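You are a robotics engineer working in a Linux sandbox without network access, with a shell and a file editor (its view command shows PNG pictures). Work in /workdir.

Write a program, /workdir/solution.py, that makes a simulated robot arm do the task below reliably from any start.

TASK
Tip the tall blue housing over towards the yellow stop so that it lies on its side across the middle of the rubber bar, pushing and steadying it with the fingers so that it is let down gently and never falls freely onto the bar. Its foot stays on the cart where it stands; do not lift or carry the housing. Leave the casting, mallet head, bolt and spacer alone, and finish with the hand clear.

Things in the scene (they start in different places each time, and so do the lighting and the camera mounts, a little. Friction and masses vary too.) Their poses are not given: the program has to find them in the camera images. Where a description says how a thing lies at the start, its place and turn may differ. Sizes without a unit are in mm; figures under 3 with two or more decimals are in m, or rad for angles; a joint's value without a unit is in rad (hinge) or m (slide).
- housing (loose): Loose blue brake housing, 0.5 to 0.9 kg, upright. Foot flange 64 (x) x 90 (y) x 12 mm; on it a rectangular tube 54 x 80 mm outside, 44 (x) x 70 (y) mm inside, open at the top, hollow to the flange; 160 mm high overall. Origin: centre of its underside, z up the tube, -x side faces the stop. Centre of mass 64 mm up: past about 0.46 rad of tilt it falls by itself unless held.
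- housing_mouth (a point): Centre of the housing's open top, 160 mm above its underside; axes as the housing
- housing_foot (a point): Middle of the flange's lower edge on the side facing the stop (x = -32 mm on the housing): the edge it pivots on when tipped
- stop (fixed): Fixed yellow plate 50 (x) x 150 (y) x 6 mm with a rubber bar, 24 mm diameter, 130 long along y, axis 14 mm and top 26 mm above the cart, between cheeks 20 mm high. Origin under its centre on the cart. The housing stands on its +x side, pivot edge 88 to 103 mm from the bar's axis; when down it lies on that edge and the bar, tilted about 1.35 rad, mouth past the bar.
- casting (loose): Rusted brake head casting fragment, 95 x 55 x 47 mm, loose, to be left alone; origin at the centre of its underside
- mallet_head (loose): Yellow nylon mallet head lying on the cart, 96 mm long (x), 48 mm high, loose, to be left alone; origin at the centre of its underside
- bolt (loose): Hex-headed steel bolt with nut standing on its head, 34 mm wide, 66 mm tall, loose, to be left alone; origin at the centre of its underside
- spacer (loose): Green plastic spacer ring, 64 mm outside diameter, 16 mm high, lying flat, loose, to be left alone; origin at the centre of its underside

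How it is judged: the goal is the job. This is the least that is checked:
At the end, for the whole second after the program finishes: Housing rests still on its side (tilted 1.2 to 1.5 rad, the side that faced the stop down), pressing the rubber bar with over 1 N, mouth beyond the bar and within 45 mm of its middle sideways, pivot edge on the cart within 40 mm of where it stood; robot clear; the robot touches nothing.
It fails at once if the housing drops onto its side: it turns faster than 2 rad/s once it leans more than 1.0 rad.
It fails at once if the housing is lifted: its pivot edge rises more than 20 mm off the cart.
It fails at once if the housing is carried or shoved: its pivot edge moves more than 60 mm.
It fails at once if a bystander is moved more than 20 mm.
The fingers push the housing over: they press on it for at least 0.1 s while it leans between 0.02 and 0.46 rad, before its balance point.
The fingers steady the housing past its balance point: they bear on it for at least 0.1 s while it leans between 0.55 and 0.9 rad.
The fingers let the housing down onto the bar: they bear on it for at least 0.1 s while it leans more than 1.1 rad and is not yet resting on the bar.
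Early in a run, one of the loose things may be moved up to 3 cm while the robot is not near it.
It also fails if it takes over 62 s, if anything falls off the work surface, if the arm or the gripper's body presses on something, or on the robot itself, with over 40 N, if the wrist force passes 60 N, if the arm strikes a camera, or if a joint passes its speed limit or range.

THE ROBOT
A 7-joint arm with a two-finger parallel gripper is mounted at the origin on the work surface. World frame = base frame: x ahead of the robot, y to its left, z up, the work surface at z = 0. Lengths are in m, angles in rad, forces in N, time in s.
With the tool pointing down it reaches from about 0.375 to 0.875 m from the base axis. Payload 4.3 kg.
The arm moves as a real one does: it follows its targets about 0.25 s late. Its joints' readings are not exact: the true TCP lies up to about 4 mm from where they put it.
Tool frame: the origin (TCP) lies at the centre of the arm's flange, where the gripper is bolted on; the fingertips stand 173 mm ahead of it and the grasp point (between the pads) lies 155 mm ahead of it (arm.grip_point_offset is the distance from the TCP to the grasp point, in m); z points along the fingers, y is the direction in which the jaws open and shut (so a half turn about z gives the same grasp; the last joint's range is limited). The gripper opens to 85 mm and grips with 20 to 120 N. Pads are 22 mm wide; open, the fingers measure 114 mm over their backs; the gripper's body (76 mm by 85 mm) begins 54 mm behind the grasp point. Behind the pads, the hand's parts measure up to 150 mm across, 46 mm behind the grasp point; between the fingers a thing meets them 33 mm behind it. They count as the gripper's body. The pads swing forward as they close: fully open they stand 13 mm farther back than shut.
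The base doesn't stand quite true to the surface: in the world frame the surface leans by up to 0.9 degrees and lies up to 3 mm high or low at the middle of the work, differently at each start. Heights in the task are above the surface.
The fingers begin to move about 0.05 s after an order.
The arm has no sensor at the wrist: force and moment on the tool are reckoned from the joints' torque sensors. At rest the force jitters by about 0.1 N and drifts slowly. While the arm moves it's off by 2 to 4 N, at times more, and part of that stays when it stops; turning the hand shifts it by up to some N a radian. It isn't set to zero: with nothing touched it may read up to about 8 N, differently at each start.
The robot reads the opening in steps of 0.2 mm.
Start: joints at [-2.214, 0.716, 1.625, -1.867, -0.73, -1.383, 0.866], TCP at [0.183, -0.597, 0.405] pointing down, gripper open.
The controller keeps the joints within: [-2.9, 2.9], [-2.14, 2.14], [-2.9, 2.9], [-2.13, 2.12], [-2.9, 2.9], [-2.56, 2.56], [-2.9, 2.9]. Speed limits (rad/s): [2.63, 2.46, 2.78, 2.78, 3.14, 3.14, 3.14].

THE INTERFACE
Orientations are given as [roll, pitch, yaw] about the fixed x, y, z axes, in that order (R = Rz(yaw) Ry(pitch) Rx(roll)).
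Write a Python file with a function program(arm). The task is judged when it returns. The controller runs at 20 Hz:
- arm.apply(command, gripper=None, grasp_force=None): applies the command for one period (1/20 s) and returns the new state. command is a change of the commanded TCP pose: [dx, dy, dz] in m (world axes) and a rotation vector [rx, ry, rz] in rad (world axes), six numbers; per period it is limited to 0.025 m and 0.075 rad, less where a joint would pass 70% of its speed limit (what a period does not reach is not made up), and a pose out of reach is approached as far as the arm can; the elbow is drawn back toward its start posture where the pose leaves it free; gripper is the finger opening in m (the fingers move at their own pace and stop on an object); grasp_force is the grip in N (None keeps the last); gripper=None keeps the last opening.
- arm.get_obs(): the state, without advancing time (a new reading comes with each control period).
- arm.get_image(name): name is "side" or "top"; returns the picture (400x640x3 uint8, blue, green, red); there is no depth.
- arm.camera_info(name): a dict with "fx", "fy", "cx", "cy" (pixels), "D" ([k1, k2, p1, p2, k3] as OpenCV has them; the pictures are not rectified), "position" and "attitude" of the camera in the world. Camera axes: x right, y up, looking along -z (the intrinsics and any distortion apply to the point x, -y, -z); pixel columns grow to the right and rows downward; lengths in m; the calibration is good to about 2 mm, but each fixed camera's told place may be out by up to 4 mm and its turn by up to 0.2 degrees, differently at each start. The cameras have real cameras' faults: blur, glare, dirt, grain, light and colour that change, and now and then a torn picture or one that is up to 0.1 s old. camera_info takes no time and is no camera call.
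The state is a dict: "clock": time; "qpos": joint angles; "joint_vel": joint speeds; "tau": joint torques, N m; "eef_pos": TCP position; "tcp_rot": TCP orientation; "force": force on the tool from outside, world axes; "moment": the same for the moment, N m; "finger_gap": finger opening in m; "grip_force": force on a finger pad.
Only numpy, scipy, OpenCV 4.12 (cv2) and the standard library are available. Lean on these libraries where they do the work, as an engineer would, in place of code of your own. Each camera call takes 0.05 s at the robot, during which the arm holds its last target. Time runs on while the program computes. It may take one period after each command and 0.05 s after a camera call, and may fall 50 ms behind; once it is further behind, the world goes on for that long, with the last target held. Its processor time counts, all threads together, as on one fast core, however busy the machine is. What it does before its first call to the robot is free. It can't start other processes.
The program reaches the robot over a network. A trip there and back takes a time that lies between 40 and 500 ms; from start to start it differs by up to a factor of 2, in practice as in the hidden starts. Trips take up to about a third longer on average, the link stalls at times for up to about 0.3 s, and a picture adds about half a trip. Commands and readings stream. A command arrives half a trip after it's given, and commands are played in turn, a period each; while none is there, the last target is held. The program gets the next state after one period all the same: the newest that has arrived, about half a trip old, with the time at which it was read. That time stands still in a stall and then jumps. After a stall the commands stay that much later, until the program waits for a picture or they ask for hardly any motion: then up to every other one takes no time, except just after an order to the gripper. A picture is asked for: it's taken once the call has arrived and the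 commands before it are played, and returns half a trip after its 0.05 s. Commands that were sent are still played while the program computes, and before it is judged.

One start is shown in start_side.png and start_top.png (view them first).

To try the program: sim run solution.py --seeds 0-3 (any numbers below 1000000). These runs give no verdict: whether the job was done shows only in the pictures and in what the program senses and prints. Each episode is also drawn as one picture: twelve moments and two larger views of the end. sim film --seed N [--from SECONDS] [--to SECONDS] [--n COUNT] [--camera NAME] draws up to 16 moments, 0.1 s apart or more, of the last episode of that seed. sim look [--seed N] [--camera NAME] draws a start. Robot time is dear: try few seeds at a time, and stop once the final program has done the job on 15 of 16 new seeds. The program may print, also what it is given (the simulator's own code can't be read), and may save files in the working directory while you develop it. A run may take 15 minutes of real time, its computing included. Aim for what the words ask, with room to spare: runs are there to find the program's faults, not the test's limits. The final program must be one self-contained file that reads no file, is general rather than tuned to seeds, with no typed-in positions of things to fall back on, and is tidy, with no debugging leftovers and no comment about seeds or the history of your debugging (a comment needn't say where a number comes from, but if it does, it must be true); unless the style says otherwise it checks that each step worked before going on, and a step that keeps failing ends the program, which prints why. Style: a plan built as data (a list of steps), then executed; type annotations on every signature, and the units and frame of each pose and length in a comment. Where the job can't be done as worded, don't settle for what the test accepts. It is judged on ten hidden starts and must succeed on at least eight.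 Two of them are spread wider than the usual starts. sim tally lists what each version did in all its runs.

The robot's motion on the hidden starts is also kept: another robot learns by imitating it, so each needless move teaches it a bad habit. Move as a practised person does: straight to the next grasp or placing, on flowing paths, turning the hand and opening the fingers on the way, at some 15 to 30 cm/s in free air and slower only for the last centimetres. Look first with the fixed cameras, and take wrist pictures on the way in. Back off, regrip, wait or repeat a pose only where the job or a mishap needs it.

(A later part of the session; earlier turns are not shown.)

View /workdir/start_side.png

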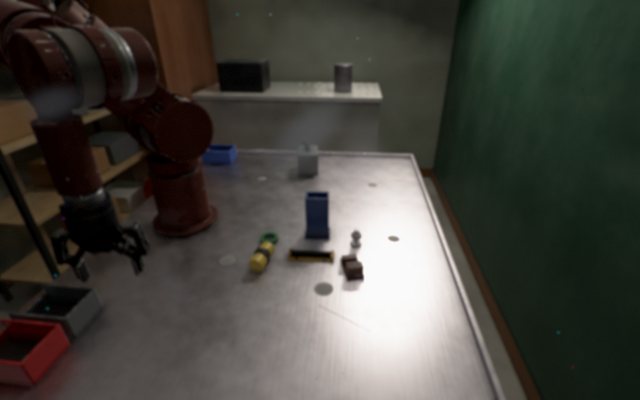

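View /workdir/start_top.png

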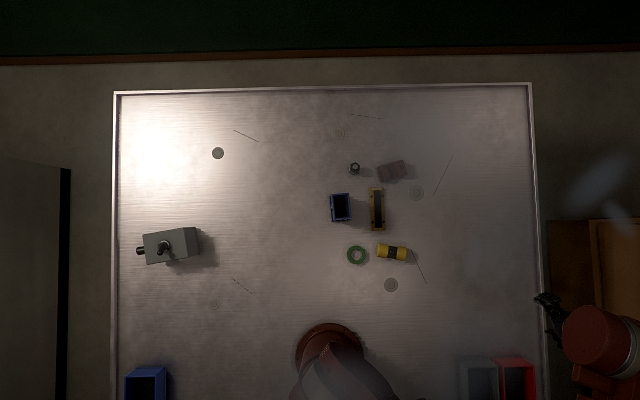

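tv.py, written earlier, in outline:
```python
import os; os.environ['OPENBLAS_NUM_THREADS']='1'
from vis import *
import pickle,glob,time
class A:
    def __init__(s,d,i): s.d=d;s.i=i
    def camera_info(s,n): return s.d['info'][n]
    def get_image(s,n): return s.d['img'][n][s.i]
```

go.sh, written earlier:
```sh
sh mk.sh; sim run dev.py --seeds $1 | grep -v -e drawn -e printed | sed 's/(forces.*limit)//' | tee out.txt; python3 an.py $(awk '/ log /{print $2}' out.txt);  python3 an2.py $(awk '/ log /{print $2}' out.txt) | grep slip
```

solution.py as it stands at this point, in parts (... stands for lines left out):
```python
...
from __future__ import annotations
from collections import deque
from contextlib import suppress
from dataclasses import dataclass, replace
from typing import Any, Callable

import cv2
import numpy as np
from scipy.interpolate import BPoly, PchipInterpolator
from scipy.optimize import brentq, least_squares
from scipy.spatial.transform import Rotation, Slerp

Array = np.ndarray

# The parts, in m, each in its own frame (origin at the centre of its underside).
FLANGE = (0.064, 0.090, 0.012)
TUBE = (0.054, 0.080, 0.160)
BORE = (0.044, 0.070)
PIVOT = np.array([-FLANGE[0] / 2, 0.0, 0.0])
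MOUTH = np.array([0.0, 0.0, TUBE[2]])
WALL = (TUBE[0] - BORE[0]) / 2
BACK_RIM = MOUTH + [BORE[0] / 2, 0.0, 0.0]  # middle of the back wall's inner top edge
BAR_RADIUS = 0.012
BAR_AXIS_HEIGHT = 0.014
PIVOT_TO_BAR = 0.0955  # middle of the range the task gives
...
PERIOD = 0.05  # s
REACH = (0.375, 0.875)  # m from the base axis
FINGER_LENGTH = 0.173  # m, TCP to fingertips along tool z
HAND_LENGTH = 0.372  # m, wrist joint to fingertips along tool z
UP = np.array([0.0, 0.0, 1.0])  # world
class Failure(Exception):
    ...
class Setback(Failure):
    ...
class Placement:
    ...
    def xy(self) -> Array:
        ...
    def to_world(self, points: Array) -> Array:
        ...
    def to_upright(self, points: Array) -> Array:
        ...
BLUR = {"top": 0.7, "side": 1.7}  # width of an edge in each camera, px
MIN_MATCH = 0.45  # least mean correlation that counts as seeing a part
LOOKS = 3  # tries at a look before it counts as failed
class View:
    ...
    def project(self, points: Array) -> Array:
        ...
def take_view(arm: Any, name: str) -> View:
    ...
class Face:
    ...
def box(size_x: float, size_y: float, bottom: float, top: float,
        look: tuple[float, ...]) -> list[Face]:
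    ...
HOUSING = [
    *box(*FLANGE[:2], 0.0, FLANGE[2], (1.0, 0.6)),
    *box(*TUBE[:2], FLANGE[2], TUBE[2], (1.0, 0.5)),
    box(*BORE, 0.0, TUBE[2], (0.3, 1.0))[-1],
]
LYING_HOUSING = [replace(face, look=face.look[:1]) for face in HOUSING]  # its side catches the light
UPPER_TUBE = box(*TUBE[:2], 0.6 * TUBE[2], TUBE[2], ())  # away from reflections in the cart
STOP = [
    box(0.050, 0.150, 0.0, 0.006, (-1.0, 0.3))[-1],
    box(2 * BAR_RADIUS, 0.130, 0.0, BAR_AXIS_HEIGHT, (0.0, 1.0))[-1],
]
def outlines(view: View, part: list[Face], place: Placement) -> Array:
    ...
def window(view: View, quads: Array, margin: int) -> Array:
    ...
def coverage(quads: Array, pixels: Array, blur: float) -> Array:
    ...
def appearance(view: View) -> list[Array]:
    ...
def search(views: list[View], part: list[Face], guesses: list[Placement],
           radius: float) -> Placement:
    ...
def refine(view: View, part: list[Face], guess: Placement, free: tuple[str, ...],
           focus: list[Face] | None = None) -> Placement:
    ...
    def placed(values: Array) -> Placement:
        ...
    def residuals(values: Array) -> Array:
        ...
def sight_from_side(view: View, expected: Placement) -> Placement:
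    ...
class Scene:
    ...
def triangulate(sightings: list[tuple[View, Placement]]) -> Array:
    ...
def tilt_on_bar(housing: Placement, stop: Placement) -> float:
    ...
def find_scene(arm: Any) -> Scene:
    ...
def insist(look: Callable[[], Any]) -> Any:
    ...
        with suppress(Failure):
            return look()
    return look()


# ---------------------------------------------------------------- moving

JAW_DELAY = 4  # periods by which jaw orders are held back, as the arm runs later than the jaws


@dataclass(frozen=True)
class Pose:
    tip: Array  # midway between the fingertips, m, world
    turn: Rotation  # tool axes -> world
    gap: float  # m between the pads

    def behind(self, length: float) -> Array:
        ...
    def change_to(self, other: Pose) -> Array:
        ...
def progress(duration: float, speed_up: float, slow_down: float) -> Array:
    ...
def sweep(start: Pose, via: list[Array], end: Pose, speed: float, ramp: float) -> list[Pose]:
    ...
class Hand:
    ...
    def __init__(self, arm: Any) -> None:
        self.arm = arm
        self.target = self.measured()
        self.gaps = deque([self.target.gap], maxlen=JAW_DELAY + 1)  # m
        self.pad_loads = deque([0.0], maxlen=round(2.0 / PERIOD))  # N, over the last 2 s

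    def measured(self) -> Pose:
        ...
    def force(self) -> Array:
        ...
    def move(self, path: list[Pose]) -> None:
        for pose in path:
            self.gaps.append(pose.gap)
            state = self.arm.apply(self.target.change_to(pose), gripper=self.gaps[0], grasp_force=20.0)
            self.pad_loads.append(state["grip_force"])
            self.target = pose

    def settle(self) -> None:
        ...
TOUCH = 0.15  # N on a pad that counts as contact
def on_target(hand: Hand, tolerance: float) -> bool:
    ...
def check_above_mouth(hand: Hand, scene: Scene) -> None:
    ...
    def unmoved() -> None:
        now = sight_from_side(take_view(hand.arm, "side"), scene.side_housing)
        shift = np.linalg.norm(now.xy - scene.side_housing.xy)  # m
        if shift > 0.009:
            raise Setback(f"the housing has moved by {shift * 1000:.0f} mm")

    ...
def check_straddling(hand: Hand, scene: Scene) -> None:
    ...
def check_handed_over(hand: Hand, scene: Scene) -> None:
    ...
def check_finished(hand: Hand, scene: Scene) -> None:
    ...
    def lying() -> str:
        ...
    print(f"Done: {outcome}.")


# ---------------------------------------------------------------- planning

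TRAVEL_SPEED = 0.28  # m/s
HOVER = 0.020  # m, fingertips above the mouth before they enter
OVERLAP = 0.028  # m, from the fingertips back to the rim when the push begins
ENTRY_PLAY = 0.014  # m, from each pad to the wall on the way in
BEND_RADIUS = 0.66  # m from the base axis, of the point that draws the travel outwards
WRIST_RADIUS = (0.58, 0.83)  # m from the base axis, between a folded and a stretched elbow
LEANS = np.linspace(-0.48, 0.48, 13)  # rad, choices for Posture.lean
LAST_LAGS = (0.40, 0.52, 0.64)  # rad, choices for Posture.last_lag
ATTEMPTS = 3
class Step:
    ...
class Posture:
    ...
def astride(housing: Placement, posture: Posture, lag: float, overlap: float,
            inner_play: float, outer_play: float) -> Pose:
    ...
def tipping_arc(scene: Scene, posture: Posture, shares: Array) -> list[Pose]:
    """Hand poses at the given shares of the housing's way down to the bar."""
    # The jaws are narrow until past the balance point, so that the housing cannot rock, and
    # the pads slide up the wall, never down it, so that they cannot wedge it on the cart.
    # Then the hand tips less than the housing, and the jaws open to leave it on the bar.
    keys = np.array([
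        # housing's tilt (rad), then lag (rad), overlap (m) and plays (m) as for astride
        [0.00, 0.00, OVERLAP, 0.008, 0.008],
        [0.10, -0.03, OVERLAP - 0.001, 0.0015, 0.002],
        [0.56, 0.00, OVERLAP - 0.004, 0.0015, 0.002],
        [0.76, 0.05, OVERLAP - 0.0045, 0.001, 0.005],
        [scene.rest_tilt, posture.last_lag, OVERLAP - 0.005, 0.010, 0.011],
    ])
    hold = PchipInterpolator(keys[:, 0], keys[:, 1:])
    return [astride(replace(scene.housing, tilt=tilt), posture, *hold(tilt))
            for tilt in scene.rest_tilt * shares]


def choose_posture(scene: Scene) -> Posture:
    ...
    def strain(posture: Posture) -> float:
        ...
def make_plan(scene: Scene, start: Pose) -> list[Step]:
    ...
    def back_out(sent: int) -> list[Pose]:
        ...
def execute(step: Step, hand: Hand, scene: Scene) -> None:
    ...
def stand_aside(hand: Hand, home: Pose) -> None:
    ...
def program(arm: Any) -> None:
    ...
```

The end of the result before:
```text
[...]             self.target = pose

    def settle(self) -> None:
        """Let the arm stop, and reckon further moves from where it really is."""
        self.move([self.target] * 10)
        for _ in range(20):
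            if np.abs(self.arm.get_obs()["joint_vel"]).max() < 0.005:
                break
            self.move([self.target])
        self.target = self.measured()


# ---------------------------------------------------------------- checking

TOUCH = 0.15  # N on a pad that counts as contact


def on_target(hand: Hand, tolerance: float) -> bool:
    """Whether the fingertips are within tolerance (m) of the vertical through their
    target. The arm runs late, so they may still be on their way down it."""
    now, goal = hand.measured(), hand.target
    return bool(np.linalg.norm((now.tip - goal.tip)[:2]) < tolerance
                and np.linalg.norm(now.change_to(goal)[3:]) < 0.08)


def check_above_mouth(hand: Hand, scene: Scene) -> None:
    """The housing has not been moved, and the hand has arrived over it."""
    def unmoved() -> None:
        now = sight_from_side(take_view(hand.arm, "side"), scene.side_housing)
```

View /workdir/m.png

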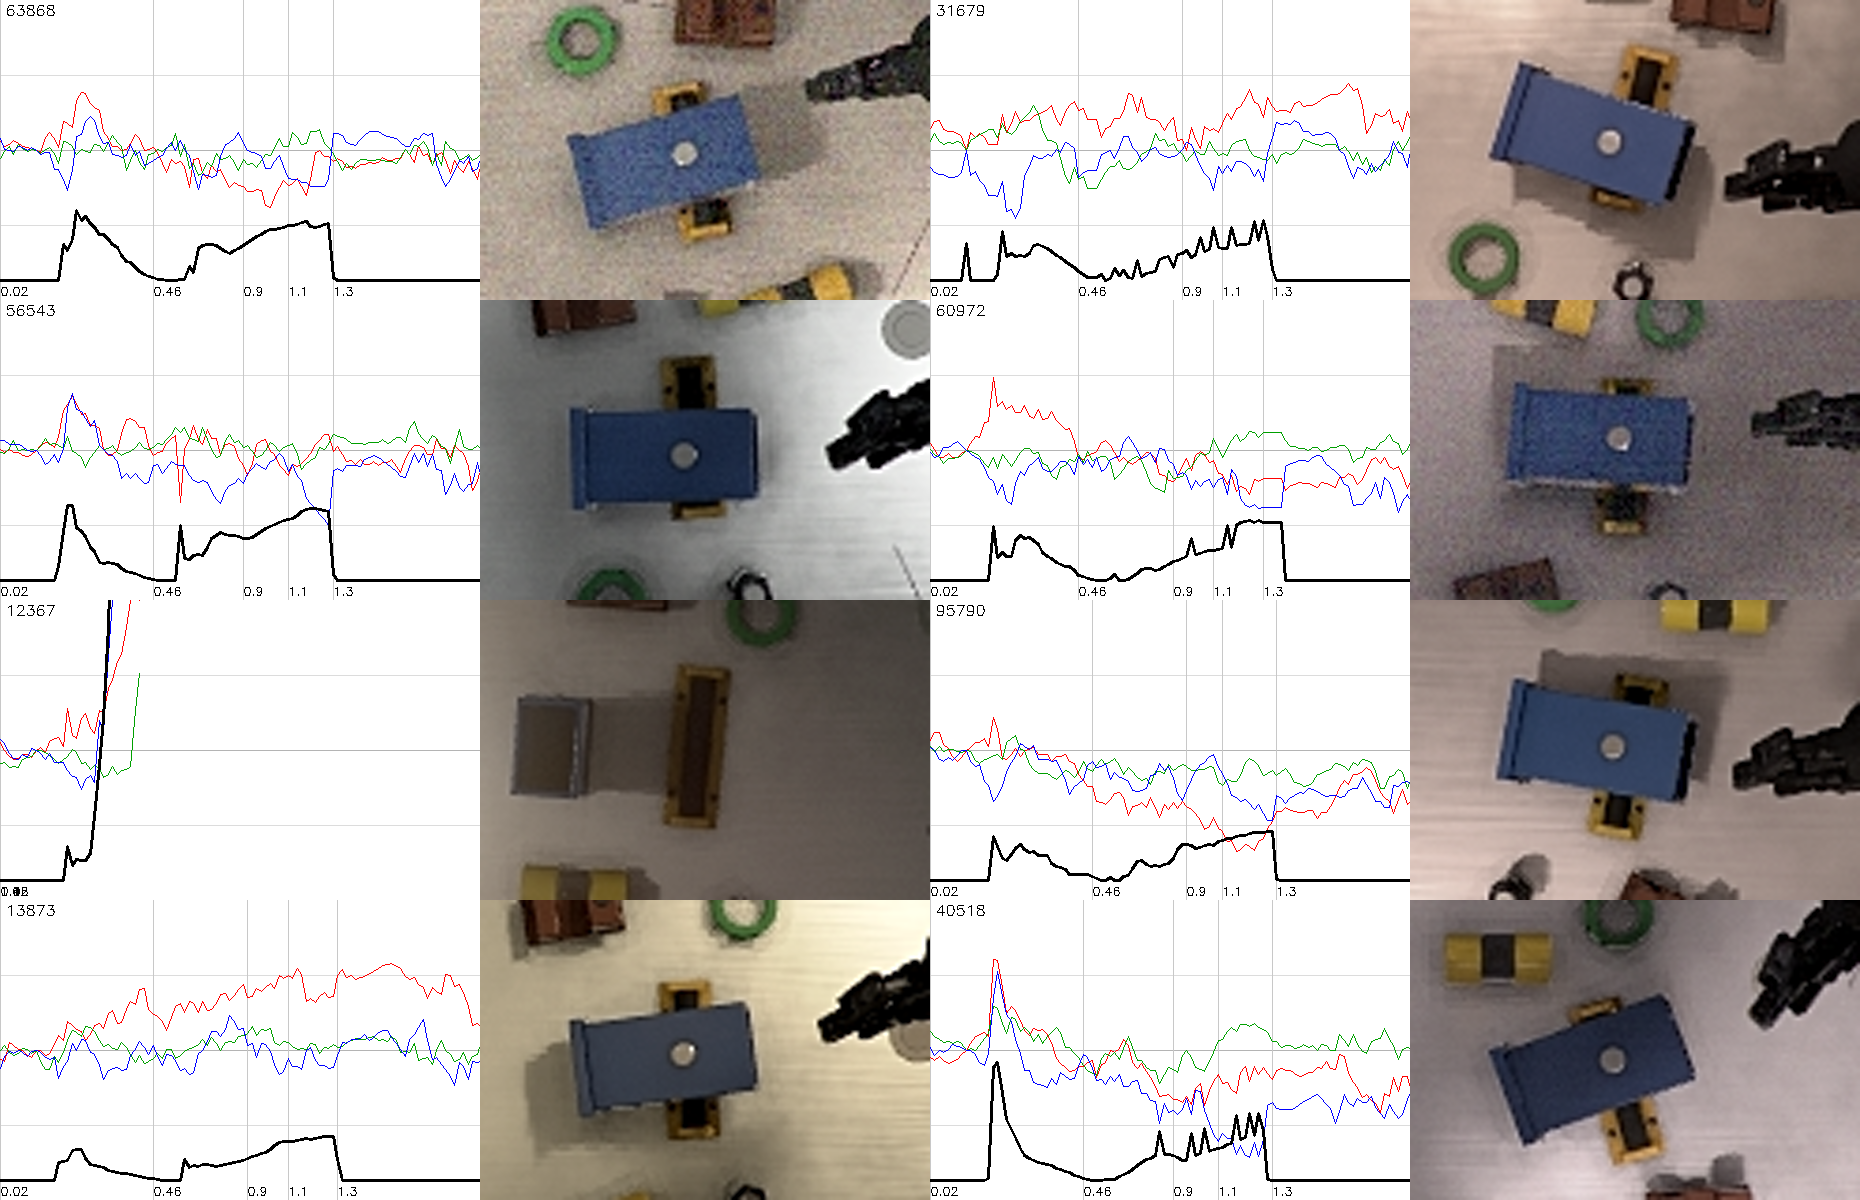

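```bash
cd /workdir; cat > an5.py <<'E'
import pickle,sys
from solution import *
from tv import A,draw
np.set_printoptions(precision=1,suppress=True,linewidth=200)
ims=[]
for k in sys.argv[1:]:
    L=pickle.load(open(f'data/r_{k}.pkl','rb')); sc=find_scene(A(L,0)); print(k,(sc.side_housing.xy-sc.top_housing.xy)*1e3,sc.housing.yaw-sc.stop.yaw)
    ims.append(draw(take_view(A(L,0),'top'),[(HOUSING,sc.top_housing)],sc.housing.to_world(MOUTH),12,22))
    def P(o):
        t=Rotation.from_euler('xyz',o['tcp_rot']); return Pose(o['eef_pos']+t.apply([0,0,.173]),t,o['finger_gap'])
    pl=make_plan(sc,P(L['o0'])); n0=len(pl[0].path)+len(pl[1].path); O=L['obs'][n0:]; Rz=Rotation.from_euler('z',-sc.housing.yaw)
    for o in O[6:42]:
        p=P(o); y=Rz.apply(p.turn.apply([0,1,0])); y*=np.sign(y[0])
        print('%.2f'%o['clock'],sc.housing.to_upright(p.tip)*1e3,'tilt %.3f yaw %.3f gap %.1f pad %.2f'%(y[2],y[1],p.gap*1e3,o['grip_force']),Rz.apply(o['force']-O[6]['force']),'My %.2f'%Rz.apply(o['moment']-O[6]['moment'])[1])
cv2.imwrite('m.png',np.hstack(ims))
E
python3 an5.py 12367 40518
```

View /workdir/m.png

```text
12367 [1.4 4.9] 0.032449377512947075
5.39 [ 24.8  10.9 135.4] tilt 0.001 yaw 0.000 gap 28.4 pad 0.00 [0. 0. 0.] My 0.00
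5.44 [ 25.2  10.8 135.3] tilt 0.003 yaw 0.000 gap 21.7 pad 0.00 [-0.2  0.1  0.6] My 0.01
5.49 [ 25.2  10.7 135. ] tilt 0.006 yaw 0.003 gap 20.7 pad 0.00 [0.3 0.5 0.5] My 0.01
5.54 [ 24.4  10.2 134.7] tilt 0.011 yaw 0.004 gap 20.3 pad 0.00 [0.5 0.5 0.2] My -0.01
5.59 [ 23.1   9.7 134.6] tilt 0.018 yaw 0.005 gap 19.5 pad 0.00 [ 0.1  0.3 -0.1] My 0.00
5.64 [ 21.9   9.7 135. ] tilt 0.029 yaw 0.005 gap 18.3 pad 0.00 [0.9 0.2 0.3] My 0.01
5.69 [ 20.7  10.1 136. ] tilt 0.044 yaw 0.005 gap 16.8 pad 0.00 [ 1.1 -0.1 -0.3] My -0.03
5.74 [ 19.2  10.3 137.2] tilt 0.061 yaw 0.004 gap 14.8 pad 0.00 [ 1.1 -0.4 -0.4] My -0.04
5.79 [ 17.2  10.2 138.3] tilt 0.080 yaw 0.003 gap 12.6 pad 0.00 [ 0.6 -0.1 -0.3] My 0.00
5.84 [ 14.8   9.9 139.3] tilt 0.099 yaw 0.002 gap 10.4 pad 0.67 [ 3.1  0.1 -0.9] My -0.23
5.89 [ 11.9   9.6 140.2] tilt 0.118 yaw 0.002 gap 8.9 pad 0.29 [ 1.3  0.6 -1.3] My -0.09
5.94 [  8.9   9.6 141.1] tilt 0.138 yaw 0.001 gap 8.6 pad 0.40 [ 1.1  0.3 -1.4] My -0.08
5.99 [  5.8   9.5 141.9] tilt 0.157 yaw 0.000 gap 8.4 pad 0.38 [ 2.4 -0.4 -2.2] My -0.15
6.04 [  2.6   9.5 142.8] tilt 0.177 yaw -0.001 gap 8.4 pad 0.39 [ 2.8 -0.3 -1.5] My -0.12
6.09 [ -0.5   9.4 143.6] tilt 0.197 yaw -0.001 gap 8.4 pad 0.52 [ 1.7 -0.8 -1.2] My -0.03
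6.14 [ -3.8   9.4 144.4] tilt 0.217 yaw -0.001 gap 8.4 pad 1.27 [ 1.4 -0.5 -1.7] My 0.14
6.19 [ -6.9   9.3 145.2] tilt 0.237 yaw -0.001 gap 8.4 pad 2.31 [ 3.  -0.7  2.4] My -0.29
6.24 [-10.1   9.2 145.9] tilt 0.257 yaw -0.001 gap 8.4 pad 3.23 [ 2.8 -1.3  1.7] My -0.17
6.29 [-13.2   9.3 146.5] tilt 0.276 yaw -0.001 gap 8.4 pad 5.06 [ 4.4 -1.1  6.8] My -0.50
6.34 [-16.3   9.7 146.9] tilt 0.296 yaw -0.001 gap 8.6 pad 7.84 [ 5.  -0.6 10.6] My -0.72
6.39 [-19.4  10.2 147.2] tilt 0.316 yaw 0.000 gap 8.6 pad 11.96 [ 6.2 -1.1 16.2] My -1.23
6.44 [-22.3  10.8 147.4] tilt 0.335 yaw 0.001 gap 8.6 pad 17.66 [ 6.7 -0.8 25.6] My -1.85
6.49 [-25.   11.5 147.5] tilt 0.354 yaw 0.002 gap 8.6 pad 24.41 [ 8.5 -0.8 36.6] My -2.66
6.54 [-27.5  11.8 147.8] tilt 0.374 yaw 0.002 gap 8.6 pad 29.80 [10.8 -0.6 45.8] My -3.47
6.59 [-29.7  11.5 148.2] tilt 0.394 yaw 0.002 gap 8.6 pad 34.65 [10.9  3.2 55.9] My -4.51
6.64 [-31.7  11.  148.7] tilt 0.413 yaw -0.001 gap 8.6 pad 37.54 [10.3  5.6 60.2] My -4.80
40518 [-1.  -3.9] 0.06876119337598952
5.12 [ 24.7  13.1 135.9] tilt 0.002 yaw -0.000 gap 25.9 pad 0.00 [0. 0. 0.] My 0.00
5.17 [ 24.7  13.1 135.6] tilt 0.005 yaw 0.003 gap 21.0 pad 0.00 [ 0.3 -0.1 -0.1] My -0.06
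5.22 [ 24.6  13.2 135.5] tilt 0.007 yaw 0.007 gap 20.5 pad 0.00 [ 0.6 -0.5 -0.2] My -0.08
5.28 [ 23.9  13.4 135.6] tilt 0.011 yaw 0.012 gap 19.8 pad 0.00 [ 1.1 -0.4 -0.3] My -0.16
5.33 [ 22.9  13.5 135.9] tilt 0.018 yaw 0.014 gap 19.0 pad 0.00 [ 1.6 -0.6 -0.6] My -0.29
5.38 [ 21.9  13.5 136.5] tilt 0.031 yaw 0.013 gap 17.8 pad 0.00 [ 1.7 -0.2 -1.1] My -0.32
5.42 [ 20.7  13.2 137. ] tilt 0.047 yaw 0.008 gap 16.1 pad 0.00 [ 1.8  0.2 -1.3] My -0.37
5.47 [ 19.1  12.5 137.6] tilt 0.065 yaw 0.003 gap 14.1 pad 0.03 [ 1.5  0.6 -0.5] My -0.27
5.53 [ 16.8  12.1 138.3] tilt 0.084 yaw 0.001 gap 12.1 pad 2.25 [6.6 2.3 3.3] My -1.09
5.58 [ 14.1  12.  139.2] tilt 0.103 yaw -0.001 gap 9.9 pad 2.36 [6.6 2.2 5. ] My -1.01
5.62 [ 11.5  12.  140. ] tilt 0.122 yaw -0.001 gap 8.6 pad 1.74 [4.8 1.2 3.3] My -0.82
5.67 [  8.9  12.  140.8] tilt 0.142 yaw -0.001 gap 8.6 pad 1.20 [3.1 0.6 2.2] My -0.45
5.72 [  6.2  12.  141.7] tilt 0.162 yaw -0.001 gap 8.6 pad 1.01 [3.5 1.6 1.7] My -0.54
5.77 [  3.7  11.9 142.4] tilt 0.179 yaw -0.001 gap 8.6 pad 0.86 [3.3 1.5 0.4] My -0.49
5.83 [  0.1  11.9 143.3] tilt 0.202 yaw -0.002 gap 8.4 pad 0.63 [ 2.6  0.7 -0.5] My -0.35
5.88 [ -2.9  11.7 144.1] tilt 0.222 yaw -0.002 gap 8.4 pad 0.48 [ 1.9  1.  -1.6] My -0.20
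5.92 [ -6.   11.4 144.9] tilt 0.242 yaw -0.001 gap 8.4 pad 0.42 [ 1.6  0.6 -1.6] My -0.11
5.97 [ -8.9  11.  145.8] tilt 0.262 yaw -0.001 gap 8.4 pad 0.39 [ 2.   0.  -2.4] My -0.20
6.03 [-11.8  10.5 146.6] tilt 0.281 yaw 0.000 gap 8.4 pad 0.35 [ 1.9  0.5 -2.6] My -0.12
6.08 [-14.7  10.  147.4] tilt 0.300 yaw 0.001 gap 8.4 pad 0.33 [ 2.  -0.1 -2.6] My -0.07
6.12 [-17.7   9.5 148. ] tilt 0.319 yaw 0.002 gap 8.4 pad 0.31 [ 1.7  0.4 -2.8] My 0.02
6.17 [-20.3   9.3 148.4] tilt 0.335 yaw 0.003 gap 8.4 pad 0.28 [ 1.1  0.6 -2.2] My 0.12
6.22 [-24.1   9.3 148.7] tilt 0.357 yaw 0.002 gap 8.4 pad 0.24 [ 0.1  1.  -2.5] My 0.39
6.28 [-27.5   9.3 148.9] tilt 0.375 yaw 0.002 gap 8.4 pad 0.20 [-0.2  0.6 -1.7] My 0.42
6.33 [-30.8   9.4 148.9] tilt 0.393 yaw 0.002 gap 8.4 pad 0.17 [-0.5 -0.4 -2. ] My 0.52
6.37 [-33.5   9.3 149. ] tilt 0.407 yaw 0.002 gap 8.4 pad 0.14 [-0.8 -0.4 -2.2] My 0.61
6.42 [-37.4   9.3 149. ] tilt 0.428 yaw 0.002 gap 8.4 pad 0.10 [-0.7 -0.8 -2.1] My 0.62
6.47 [-40.6   9.2 148.9] tilt 0.445 yaw 0.002 gap 8.4 pad 0.06 [-0.5 -1.1 -1.3] My 0.55
6.53 [-43.9   9.1 148.7] tilt 0.462 yaw 0.002 gap 8.4 pad 0.03 [-0.5 -1.6 -0.5] My 0.50
6.58 [-47.1   9.  148.5] tilt 0.479 yaw 0.002 gap 8.4 pad 0.00 [-0.2 -1.9 -0.7] My 0.45
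6.62 [-50.4   8.9 148.2] tilt 0.495 yaw 0.002 gap 8.4 pad 0.00 [-0.1 -2.1 -1.5] My 0.47
6.67 [-53.6   8.9 147.8] tilt 0.511 yaw 0.002 gap 8.4 pad 0.00 [-1.2 -2.3 -2.3] My 0.76
6.72 [-56.8   8.8 147.3] tilt 0.527 yaw 0.002 gap 8.6 pad 0.00 [-0.3 -1.1 -2.2] My 0.57
6.78 [-59.9   8.8 146.8] tilt 0.542 yaw 0.002 gap 8.6 pad 0.01 [-0.2 -0.8 -2.5] My 0.69
6.83 [-63.    8.7 146.2] tilt 0.557 yaw 0.002 gap 8.9 pad 0.00 [ 0.6 -1.  -2. ] My 0.49
6.88 [-66.1   8.7 145.5] tilt 0.571 yaw 0.002 gap 9.1 pad 0.02 [ 0.4 -0.7 -2.3] My 0.55
```

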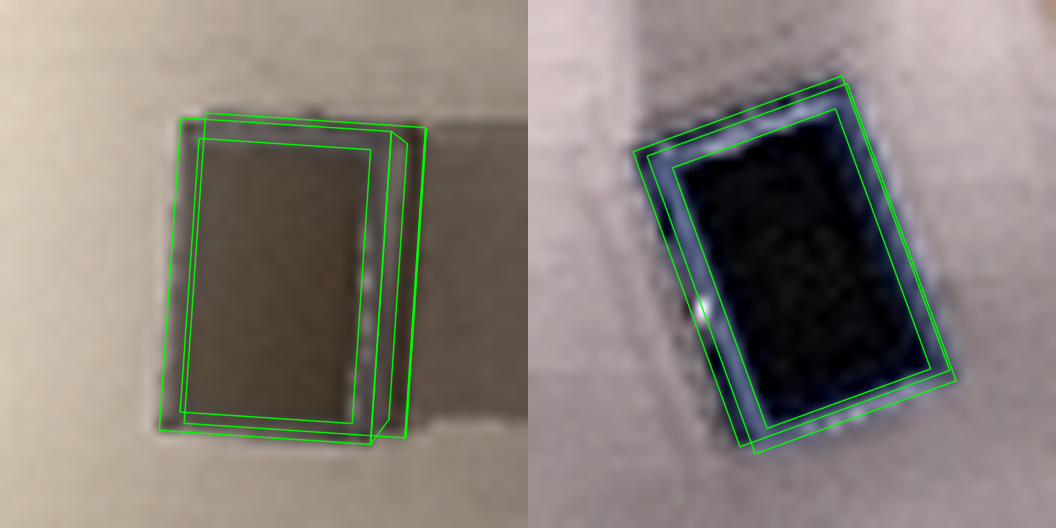

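```bash
cd /workdir; python3 - <<'E'
s=open('solution.py').read()
a=s.index("    # The jaws are narrow until");b=s.index("    hold = Pchip")
s=s[:a]+'''    # At first the hand tips ahead of the housing, which leaves the foot little room to skid,
    # and the pads slide up the wall, so that they do not wedge it against the cart.
    # The jaws stay narrow past the balance point, so that the housing hardly rocks there.
    # Then the hand tips less than the housing, and the jaws open to leave it on the bar.
    keys = np.array([
        # housing's tilt (rad), then lag (rad), overlap (m) and plays (m) as for astride
        [0.00, 0.00, OVERLAP, 0.008, 0.007],
        [0.07, -0.09, 0.027, 0.0035, 0.0],
        [0.20, -0.10, 0.024, 0.003, 0.0],
        [0.42, -0.02, 0.022, 0.003, 0.0005],
        [0.58, 0.00, 0.022, 0.0015, 0.002],
        [0.78, 0.05, 0.022, 0.001, 0.005],
        [scene.rest_tilt, posture.last_lag, 0.022, 0.010, 0.011],
    ])
'''+s[b:]
s=s.replace("OVERLAP = 0.028","OVERLAP = 0.032").replace("import brentq, ","import ")
s=s.replace("than the jaws\n","than the jaws\nWEDGED = 4.0  # N on a pad, above which the jaws ease open\n")
s=s.replace('''over the last 2 s
''','''over the last 2 s
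        self.relief = 0.0  # m of extra opening
''')
s=s.replace('''            state = self.arm.apply(self.target.change_to(pose), gripper=self.gaps[0], grasp_force=20.0)
''','''            easing = 0.001 if self.pad_loads[-1] > WEDGED else -0.0001  # m
            self.relief = float(np.clip(self.relief + easing, 0.0, 0.006))
            state = self.arm.apply(self.target.change_to(pose),
                                   gripper=self.gaps[0] + self.relief, grasp_force=20.0)
''')
s=s.replace("if shift > 0.009","if shift > 0.010")
open('solution.py','w').write(s)
E
bash go.sh 24,30,32,35;  python3 an5.py 12367 | head -38; python3 an.py $(awk '/ log /{print $2}' out.txt) >/dev/null
```

View /workdir/m.png

```text
seed 24: ran (12.06 s, 0.17 s of it while the program computed)
  peaks : {'wrist_N': 4.27, 'joint_speed': 0.25}
    [0.524 0.047] 1.5 0.16 0.4
    Done: tilt 1.37 rad, foot moved 2 mm, mouth 54 mm past the bar and 15 mm aside.
    log 54656
seed 30: ran (12.01 s, 0.18 s of it while the program computed)
  peaks : {'wrist_N': 4.11, 'joint_speed': 0.25}
    [0.448 0.018] 1.56 0.4 0.4
    Done: tilt 1.37 rad, foot moved 2 mm, mouth 49 mm past the bar and 21 mm aside.
    log 56543
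seed 32: ran (12.46 s, 0.17 s of it while the program computed)
  peaks : {'wrist_N': 3.43, 'joint_speed': 0.25}
    [0.442 0.054] 1.48 0.4 0.4
    Done: tilt 1.38 rad, foot moved 6 mm, mouth 48 mm past the bar and 4 mm aside.
    log 12367
seed 35: ran (11.71 s, 0.2 s of it while the program computed)
  peaks : {'wrist_N': 3.5, 'joint_speed': 0.26}
    [ 0.447 -0.045] 1.9 0.48 0.4
    Done: tilt 1.38 rad, foot moved 4 mm, mouth 57 mm past the bar and 25 mm aside.
    log 40518
4 run
54656 lean 0.16 track [2.  2.5 2.4] q4 -2.109 q7 1.165 n 0 2 shift [ 0.2 -3.7]
56543 lean 0.40 track [1.4 3.7 2.7] q4 -2.088 q7 1.040 n 0 2 shift [0.1 0.3]
12367 lean 0.40 track [1.5 1.8 2.1] q4 -2.110 q7 1.146 n 6 2 shift [-0.6  4.2]
40518 lean 0.48 track [0.9 2.4 1.9] q4 -2.078 q7 0.866 n 0 2 shift [ 2.4 -7.3]
54656 slip [2.12 0.97 0.  ] dyaw 0.005
56543 slip [1.75 0.86 0.  ] dyaw 0.006
12367 slip [ 4.92 -1.54  0.  ] dyaw 0.003
40518 slip [ 3.87 -1.44  0.  ] dyaw 0.002
12367 [1.4 4.9] 0.032449377512947075
5.44 [ 24.5  12.5 131.8] tilt 0.002 yaw -0.000 gap 28.4 pad 0.00 [0. 0. 0.] My 0.00
5.49 [ 24.9  12.2 131.6] tilt 0.006 yaw 0.002 gap 21.2 pad 0.07 [ 1.1  0.3 -0.1] My -0.03
5.54 [ 24.4  11.6 131.3] tilt 0.012 yaw 0.005 gap 19.5 pad 0.00 [ 0.3  0.7 -0. ] My 0.00
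5.59 [ 23.6  10.9 131.4] tilt 0.022 yaw 0.007 gap 18.8 pad 0.00 [ 0.   0.5 -0.4] My 0.00
5.64 [ 23.   10.8 132.2] tilt 0.039 yaw 0.007 gap 17.8 pad 0.00 [0.8 0.4 0. ] My 0.00
5.69 [ 22.3  11.  133.5] tilt 0.060 yaw 0.007 gap 16.1 pad 0.00 [ 1.1  0.1 -0.6] My -0.03
5.74 [ 21.1  11.  135. ] tilt 0.083 yaw 0.006 gap 14.1 pad 0.00 [ 1.  -0.2 -0.7] My -0.04
5.79 [ 19.1  10.5 136.4] tilt 0.107 yaw 0.005 gap 11.9 pad 0.00 [ 0.4 -0.  -0.5] My 0.02
5.84 [ 16.7  10.  137.8] tilt 0.130 yaw 0.003 gap 9.6 pad 0.23 [ 1.3  0.2 -0.6] My -0.03
5.89 [ 14.    9.6 139.1] tilt 0.153 yaw 0.002 gap 8.6 pad 0.32 [ 1.2  0.8 -1.6] My -0.08
5.94 [ 11.1   9.3 140.4] tilt 0.175 yaw 0.001 gap 8.4 pad 1.29 [ 0.3  0.5 -3.1] My 0.12
5.99 [  8.1   9.1 141.7] tilt 0.197 yaw 0.001 gap 8.4 pad 1.90 [ 1.2 -0.2 -5.4] My 0.21
6.04 [  5.    8.9 142.8] tilt 0.219 yaw 0.000 gap 8.2 pad 2.09 [ 1.5 -0.1 -4.6] My 0.24
6.09 [  1.9   8.8 144. ] tilt 0.241 yaw -0.000 gap 8.2 pad 2.06 [ 0.6 -0.7 -4.1] My 0.31
6.14 [ -1.2   8.6 145. ] tilt 0.261 yaw -0.000 gap 8.2 pad 1.89 [ 0.9 -0.4 -3.5] My 0.32
6.19 [ -4.4   8.7 145.9] tilt 0.281 yaw -0.000 gap 8.2 pad 1.73 [ 1.  -0.8 -3.8] My 0.30
6.24 [ -7.7   8.9 146.5] tilt 0.299 yaw -0.000 gap 8.2 pad 1.40 [ 1.6 -1.7 -2.1] My 0.15
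6.29 [-10.8   9.1 147. ] tilt 0.316 yaw -0.000 gap 8.2 pad 1.33 [ 2.9 -1.5  2. ] My -0.11
6.34 [-13.7   9.4 147.4] tilt 0.331 yaw -0.000 gap 8.2 pad 0.88 [ 3.  -0.8  1.7] My -0.09
6.39 [-16.6   9.6 147.6] tilt 0.345 yaw 0.000 gap 8.2 pad 0.45 [ 3. -1. -0.] My -0.05
6.44 [-19.5  10.  147.8] tilt 0.358 yaw 0.001 gap 8.2 pad 0.40 [ 2.5 -0.2  0. ] My 0.01
6.49 [-22.9  10.4 148.1] tilt 0.369 yaw 0.002 gap 8.2 pad 0.25 [2.6 0.4 0.2] My 0.07
6.54 [-26.5  10.5 148.7] tilt 0.380 yaw 0.003 gap 8.2 pad 0.15 [2.8 1.4 0.5] My 0.10
6.59 [-30.   10.1 149.3] tilt 0.392 yaw 0.003 gap 8.4 pad 0.14 [ 2.2  1.6 -0.6] My 0.10
6.64 [-33.2   9.3 149.8] tilt 0.406 yaw 0.002 gap 8.4 pad 0.13 [2.1 0.7 0.2] My 0.13
6.69 [-36.2   8.5 150. ] tilt 0.420 yaw 0.002 gap 8.4 pad 0.13 [ 1.5  0.5 -0.1] My 0.16
6.72 [-37.8   8.3 150.1] tilt 0.428 yaw 0.002 gap 8.4 pad 0.14 [1.2 0.6 0.2] My 0.19
6.72 [-37.8   8.3 150.1] tilt 0.428 yaw 0.002 gap 8.4 pad 0.14 [1.2 0.6 0.2] My 0.19
6.72 [-37.8   8.3 150.1] tilt 0.428 yaw 0.002 gap 8.4 pad 0.14 [1.2 0.6 0.2] My 0.19
6.72 [-37.8   8.3 150.1] tilt 0.428 yaw 0.002 gap 8.4 pad 0.14 [1.2 0.6 0.2] My 0.19
6.94 [-51.3   8.5 149.2] tilt 0.500 yaw 0.001 gap 8.4 pad 0.00 [ 0.8  0.1 -0.4] My 0.27
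6.99 [-53.5   8.2 149.1] tilt 0.512 yaw -0.000 gap 8.4 pad 0.00 [ 1.6  1.3 -0.9] My 0.24
7.04 [-55.    7.9 149.1] tilt 0.521 yaw -0.002 gap 8.4 pad 0.85 [-0.9  1.6 -0.9] My 0.57
7.09 [-56.1   7.7 149.1] tilt 0.528 yaw -0.001 gap 8.4 pad 0.00 [ 2.3  0.6 -1.2] My 0.19
7.14 [-57.1   7.7 149.2] tilt 0.534 yaw 0.003 gap 8.4 pad 0.00 [ 1.6  0.7 -1.8] My 0.21
7.19 [-58.6   7.9 149.2] tilt 0.541 yaw 0.006 gap 8.4 pad 0.00 [ 2.   0.8 -1.8] My 0.18
```

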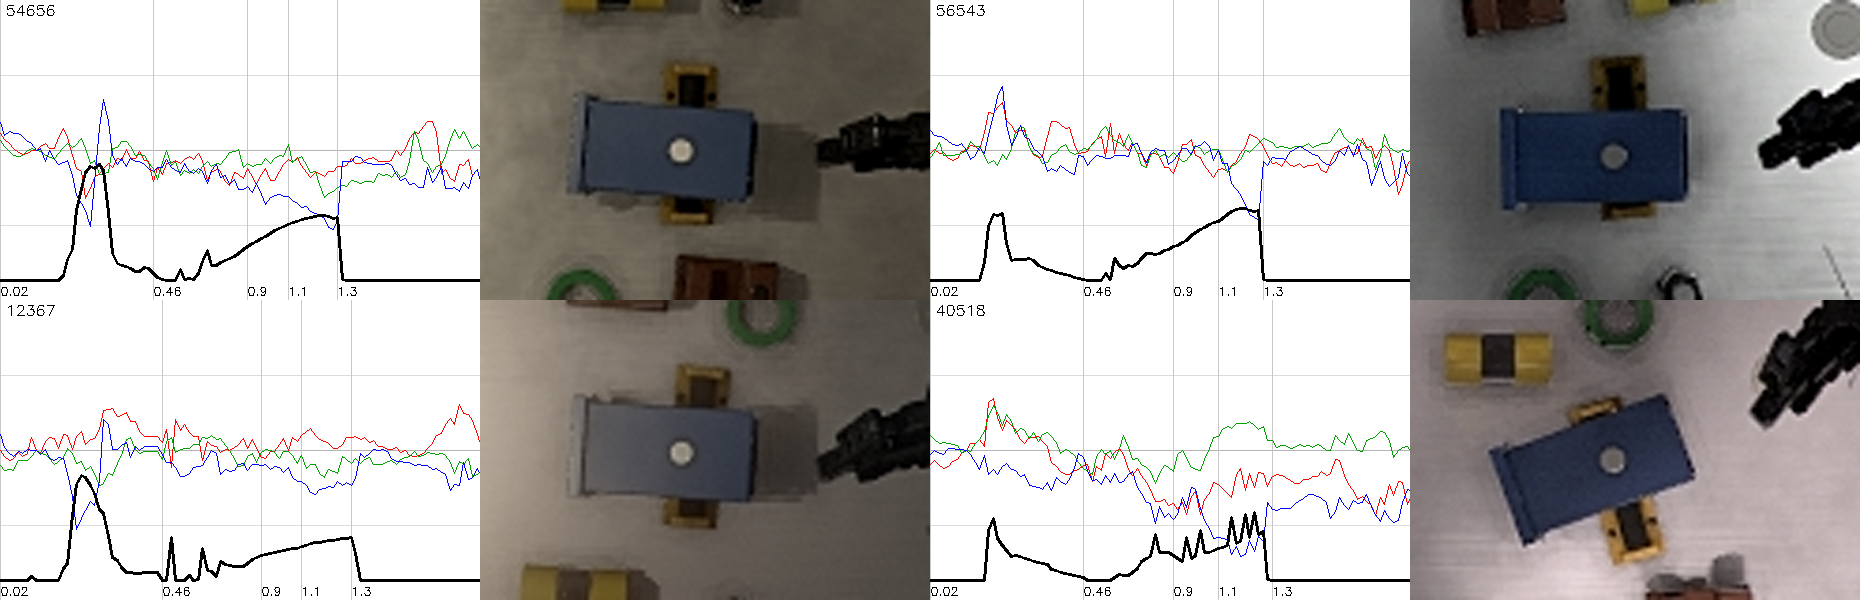

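```bash
cd /workdir; cat solution.py > inj.py; cat >> inj.py <<'E'

_f=find_scene; _n=[0]
def find_scene(arm):
    s=_f(arm); _n[0]+=1
    m=lambda p: replace(p,x=p.x+.012,y=p.y-.02)
    return s if _n[0]>1 else replace(s,housing=m(s.housing),side_housing=m(s.side_housing),top_housing=m(s.top_housing))
E
sim run inj.py --seeds 30 | grep -v printed; sim run solution.py --seeds 100-115 | grep -v printed | sed 's/(forces.*limit)//' | tee out.txt
python3 - <<'E'
import re,cv2,numpy as np
fs=re.findall(r'picture: (\S+)',open('/workdir/out.txt').read()); T=[]
for f in fs:
    im=cv2.imread(f); t=cv2.resize(im[800:1020,200:460],None,fx=1.8,fy=1.8,interpolation=2); cv2.putText(t,f.split('_')[-1][:-4],(5,20),0,.7,(0,255,255),2); T.append(t)
cv2.imwrite('/workdir/m.png',np.vstack([np.hstack(T[i:i+4]) for i in range(0,len(T)//4*4,4)]))
E
```

View /workdir/m.png

```text
seed 30: ran (19.79 s, 0.25 s of it while the program computed)
  peaks (forces smoothed over 0.04 s; joint_speed as a share of its limit): {'wrist_N': 4.07, 'joint_speed': 0.24}
    Attempt 1: could not travel to the mouth: the housing has moved by 22 mm.
    Done: tilt 1.38 rad, foot moved 3 mm, mouth 49 mm past the bar and 21 mm aside.
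seed 30 drawn, picture: /workdir/pics/film_49_30.png
1 run
seed 100: ran (12.17 s, 0.15 s of it while the program computed)
  peaks : {'wrist_N': 2.68, 'joint_speed': 0.23}
    Done: tilt 1.40 rad, foot moved 2 mm, mouth 47 mm past the bar and 12 mm aside.
seed 101: ran (13.03 s, 0.15 s of it while the program computed)
  peaks : {'wrist_N': 2.93, 'joint_speed': 0.24}
    Done: tilt 1.36 rad, foot moved 3 mm, mouth 54 mm past the bar and 18 mm aside.
seed 102: ran (12.38 s, 0.15 s of it while the program computed)
  peaks : {'wrist_N': 2.32, 'joint_speed': 0.25}
    Done: tilt 1.37 rad, foot moved 1 mm, mouth 53 mm past the bar and 7 mm aside.
seed 103: ran (11.78 s, 0.13 s of it while the program computed)
  peaks : {'wrist_N': 3.34, 'joint_speed': 0.25}
    Done: tilt 1.35 rad, foot moved 5 mm, mouth 45 mm past the bar and 14 mm aside.
seed 104: ran (12.6 s, 0.14 s of it while the program computed)
  peaks : {'wrist_N': 2.56, 'joint_speed': 0.25}
    Done: tilt 1.35 rad, foot moved 3 mm, mouth 53 mm past the bar and 6 mm aside.
seed 105: ran (12.86 s, 0.15 s of it while the program computed)
  peaks : {'wrist_N': 4.57, 'joint_speed': 0.26}
    Done: tilt 1.36 rad, foot moved 3 mm, mouth 52 mm past the bar and 16 mm aside.
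seed 106: ran (12.27 s, 0.15 s of it while the program computed)
  peaks : {'wrist_N': 3.31, 'joint_speed': 0.23}
    Done: tilt 1.35 rad, foot moved 2 mm, mouth 45 mm past the bar and 2 mm aside.
seed 107: ran (12.19 s, 0.11 s of it while the program computed)
  peaks : {'wrist_N': 3.54, 'joint_speed': 0.26}
    Done: tilt 1.41 rad, foot moved 1 mm, mouth 57 mm past the bar and 27 mm aside.
seed 108: ran (12.27 s, 0.15 s of it while the program computed)
  peaks : {'wrist_N': 3.45, 'joint_speed': 0.24}
    Done: tilt 1.39 rad, foot moved 4 mm, mouth 56 mm past the bar and 23 mm aside.
seed 109: ran (13.06 s, 0.15 s of it while the program computed)
  peaks : {'wrist_N': 2.58, 'joint_speed': 0.26}
    Done: tilt 1.35 rad, foot moved 1 mm, mouth 51 mm past the bar and 9 mm aside.
seed 110: ran (12.68 s, 0.12 s of it while the program computed)
  peaks : {'wrist_N': 3.02, 'joint_speed': 0.25}
    Done: tilt 1.31 rad, foot moved 2 mm, mouth 57 mm past the bar and 0 mm aside.
seed 111: ran (11.78 s, 0.12 s of it while the program computed)
  peaks : {'wrist_N': 3.54, 'joint_speed': 0.26}
    Done: tilt 1.38 rad, foot moved 4 mm, mouth 52 mm past the bar and 28 mm aside.
seed 112: ran (12.31 s, 0.12 s of it while the program computed)
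  peaks : {'wrist_N': 2.65, 'joint_speed': 0.23}
    Done: tilt 1.34 rad, foot moved 2 mm, mouth 57 mm past the bar and 9 mm aside.
seed 113: ran (12.36 s, 0.13 s of it while the program computed)
  peaks : {'wrist_N': 2.88, 'joint_speed': 0.26}
    Done: tilt 1.36 rad, foot moved 1 mm, mouth 55 mm past the bar and 22 mm aside.
seed 114: ran (12.12 s, 0.1 s of it while the program computed)
  peaks : {'wrist_N': 4.11, 'joint_speed': 0.26}
    Done: tilt 1.36 rad, foot moved 7 mm, mouth 57 mm past the bar and 1 mm aside.
seed 115: ran (12.55 s, 0.11 s of it while the program computed)
  peaks : {'wrist_N': 2.27, 'joint_speed': 0.28}
    Done: tilt 1.33 rad, foot moved 0 mm, mouth 59 mm past the bar and 8 mm aside.
seed 100 drawn, picture: /workdir/pics/film_65_100.png
seed 101 drawn, picture: /workdir/pics/film_65_101.png
seed 102 drawn, picture: /workdir/pics/film_65_102.png
seed 103 drawn, picture: /workdir/pics/film_65_103.png
seed 104 drawn, picture: /workdir/pics/film_65_104.png
seed 105 drawn, picture: /workdir/pics/film_65_105.png
seed 106 drawn, picture: /workdir/pics/film_65_106.png
seed 107 drawn, picture: /workdir/pics/film_65_107.png
seed 108 drawn, picture: /workdir/pics/film_65_108.png
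seed 109 drawn, picture: /workdir/pics/film_65_109.png
seed 110 drawn, picture: /workdir/pics/film_65_110.png
seed 111 drawn, picture: /workdir/pics/film_65_111.png
seed 112 drawn, picture: /workdir/pics/film_65_112.png
seed 113 drawn, picture: /workdir/pics/film_65_113.png
seed 114 drawn, picture: /workdir/pics/film_65_114.png
seed 115 drawn, picture: /workdir/pics/film_65_115.png
16 run
```

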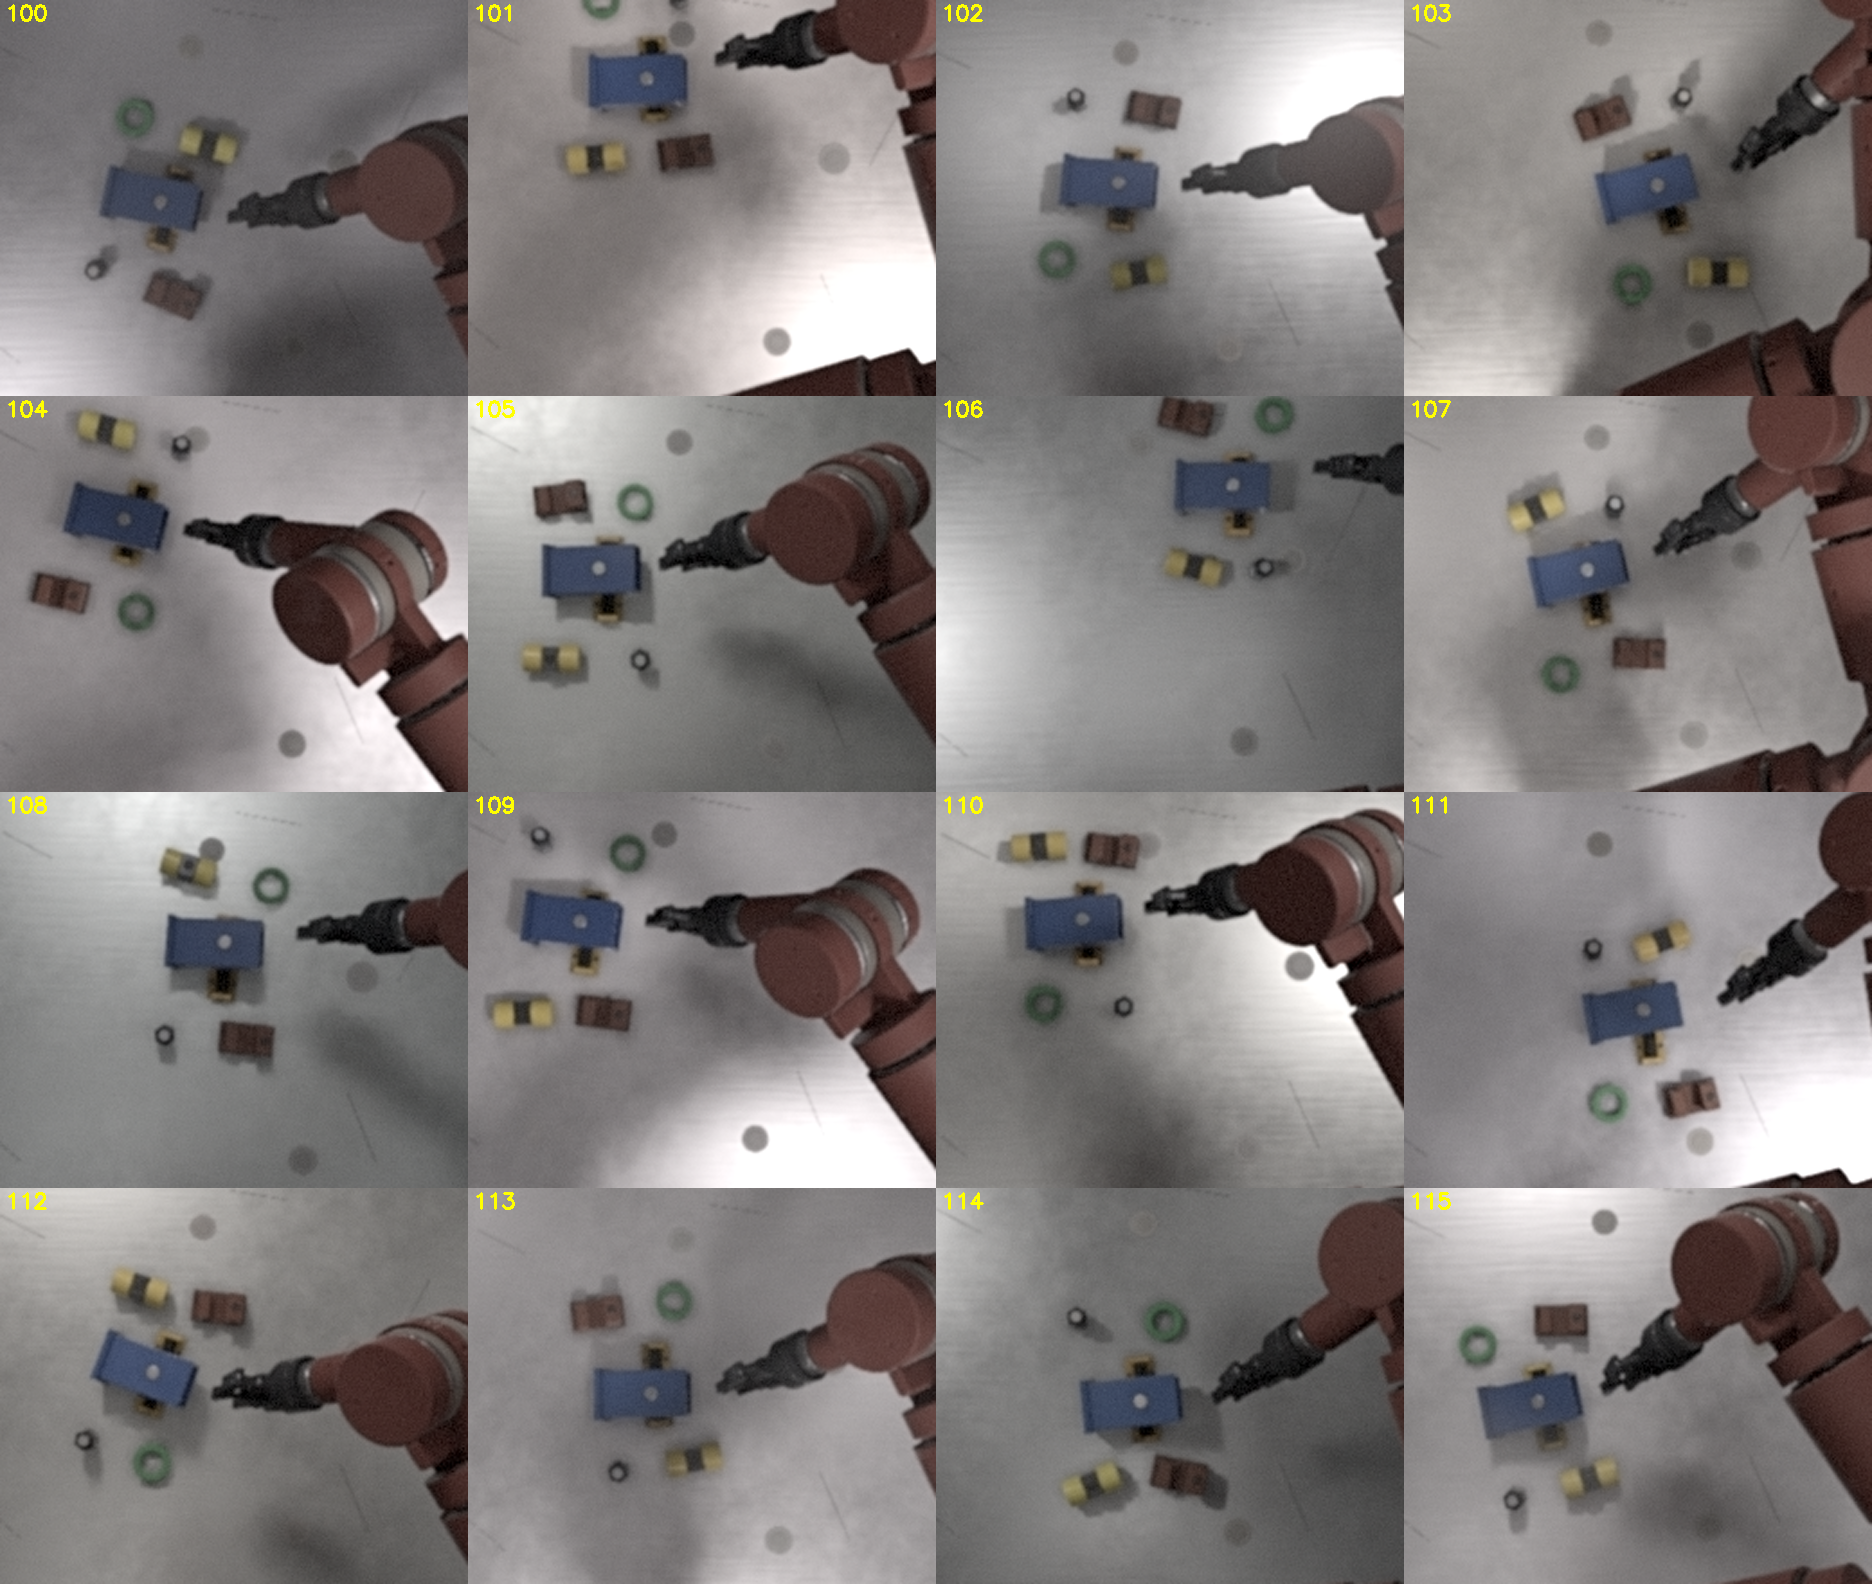

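```bash
cd /workdir; python3 - <<'E'
import ast,re
s=open('solution.py').read(); t=ast.parse(s)
for f in ast.walk(t):
    if isinstance(f,ast.FunctionDef) and (f.returns is None or any(a.annotation is None and a.arg!='self' for a in f.args.args)): print('unannotated',f.name)
names=[n.name for n in ast.walk(t) if isinstance(n,(ast.FunctionDef,ast.alias))]+[n.targets[0].id for n in t.body if isinstance(n,ast.Assign)]
print('used once:',[n for n in names if len(re.findall(r'\b'+n+r'\b',s))<2])
E
grep -n -i -E 'seed|debug|open\(|print\(' solution.py; wc -l solution.py; mkdir -p dev; for f in *.py *.sh *.txt m.png m2.png data; do [ $f = solution.py ] || mv $f dev/; done; sim tally
```

```text
used once: ['program', 'annotations', 'numpy', '__init__']
454:    print(f"Done: {outcome}.")
603:            print(f"Attempt {attempt + 1}: {setback}.")
605:            print(f"Stopped: {failure}.")
607:    print(f"Stopped: all {ATTEMPTS} attempts failed.")
607 solution.py
version 1, grab.py: 8 runs, on seeds 0-7; peak wrist force 0 N, highest fall 0 mm
version 2, idle.py: 6 runs, on seeds 8-13; peak wrist force 0 N, highest fall 0 mm
version 3, dev.py: 3 runs, on seeds 1-2,4; peak wrist force 42 N, highest fall 0 mm
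version 4, dev.py: 3 runs, on seeds 1,3,9; peak wrist force 8 N, highest fall 0 mm
version 5, dev.py: 8 runs, on seeds 1,20-26; peak wrist force 27 N, highest fall 0 mm
version 6, dev.py: 4 runs, on seeds 20,23-25; peak wrist force 35 N, highest fall 0 mm
version 7, dev.py: 4 runs, on seeds 1,3,20,24; peak wrist force 3 N, highest fall 0 mm
version 8, dev.py: 8 runs, on seeds 9,21,30-35; peak wrist force 61 N, highest fall 0 mm
version 9, dev.py: 4 runs, on seeds 24,30,32,35; peak wrist force 4 N, highest fall 0 mm
version 10, inj.py: 1 runs, on seeds 30; peak wrist force 4 N, highest fall 0 mm
version 11, solution.py as it stands: 16 runs, on seeds 100-115; peak wrist force 5 N, highest fall 0 mm
```

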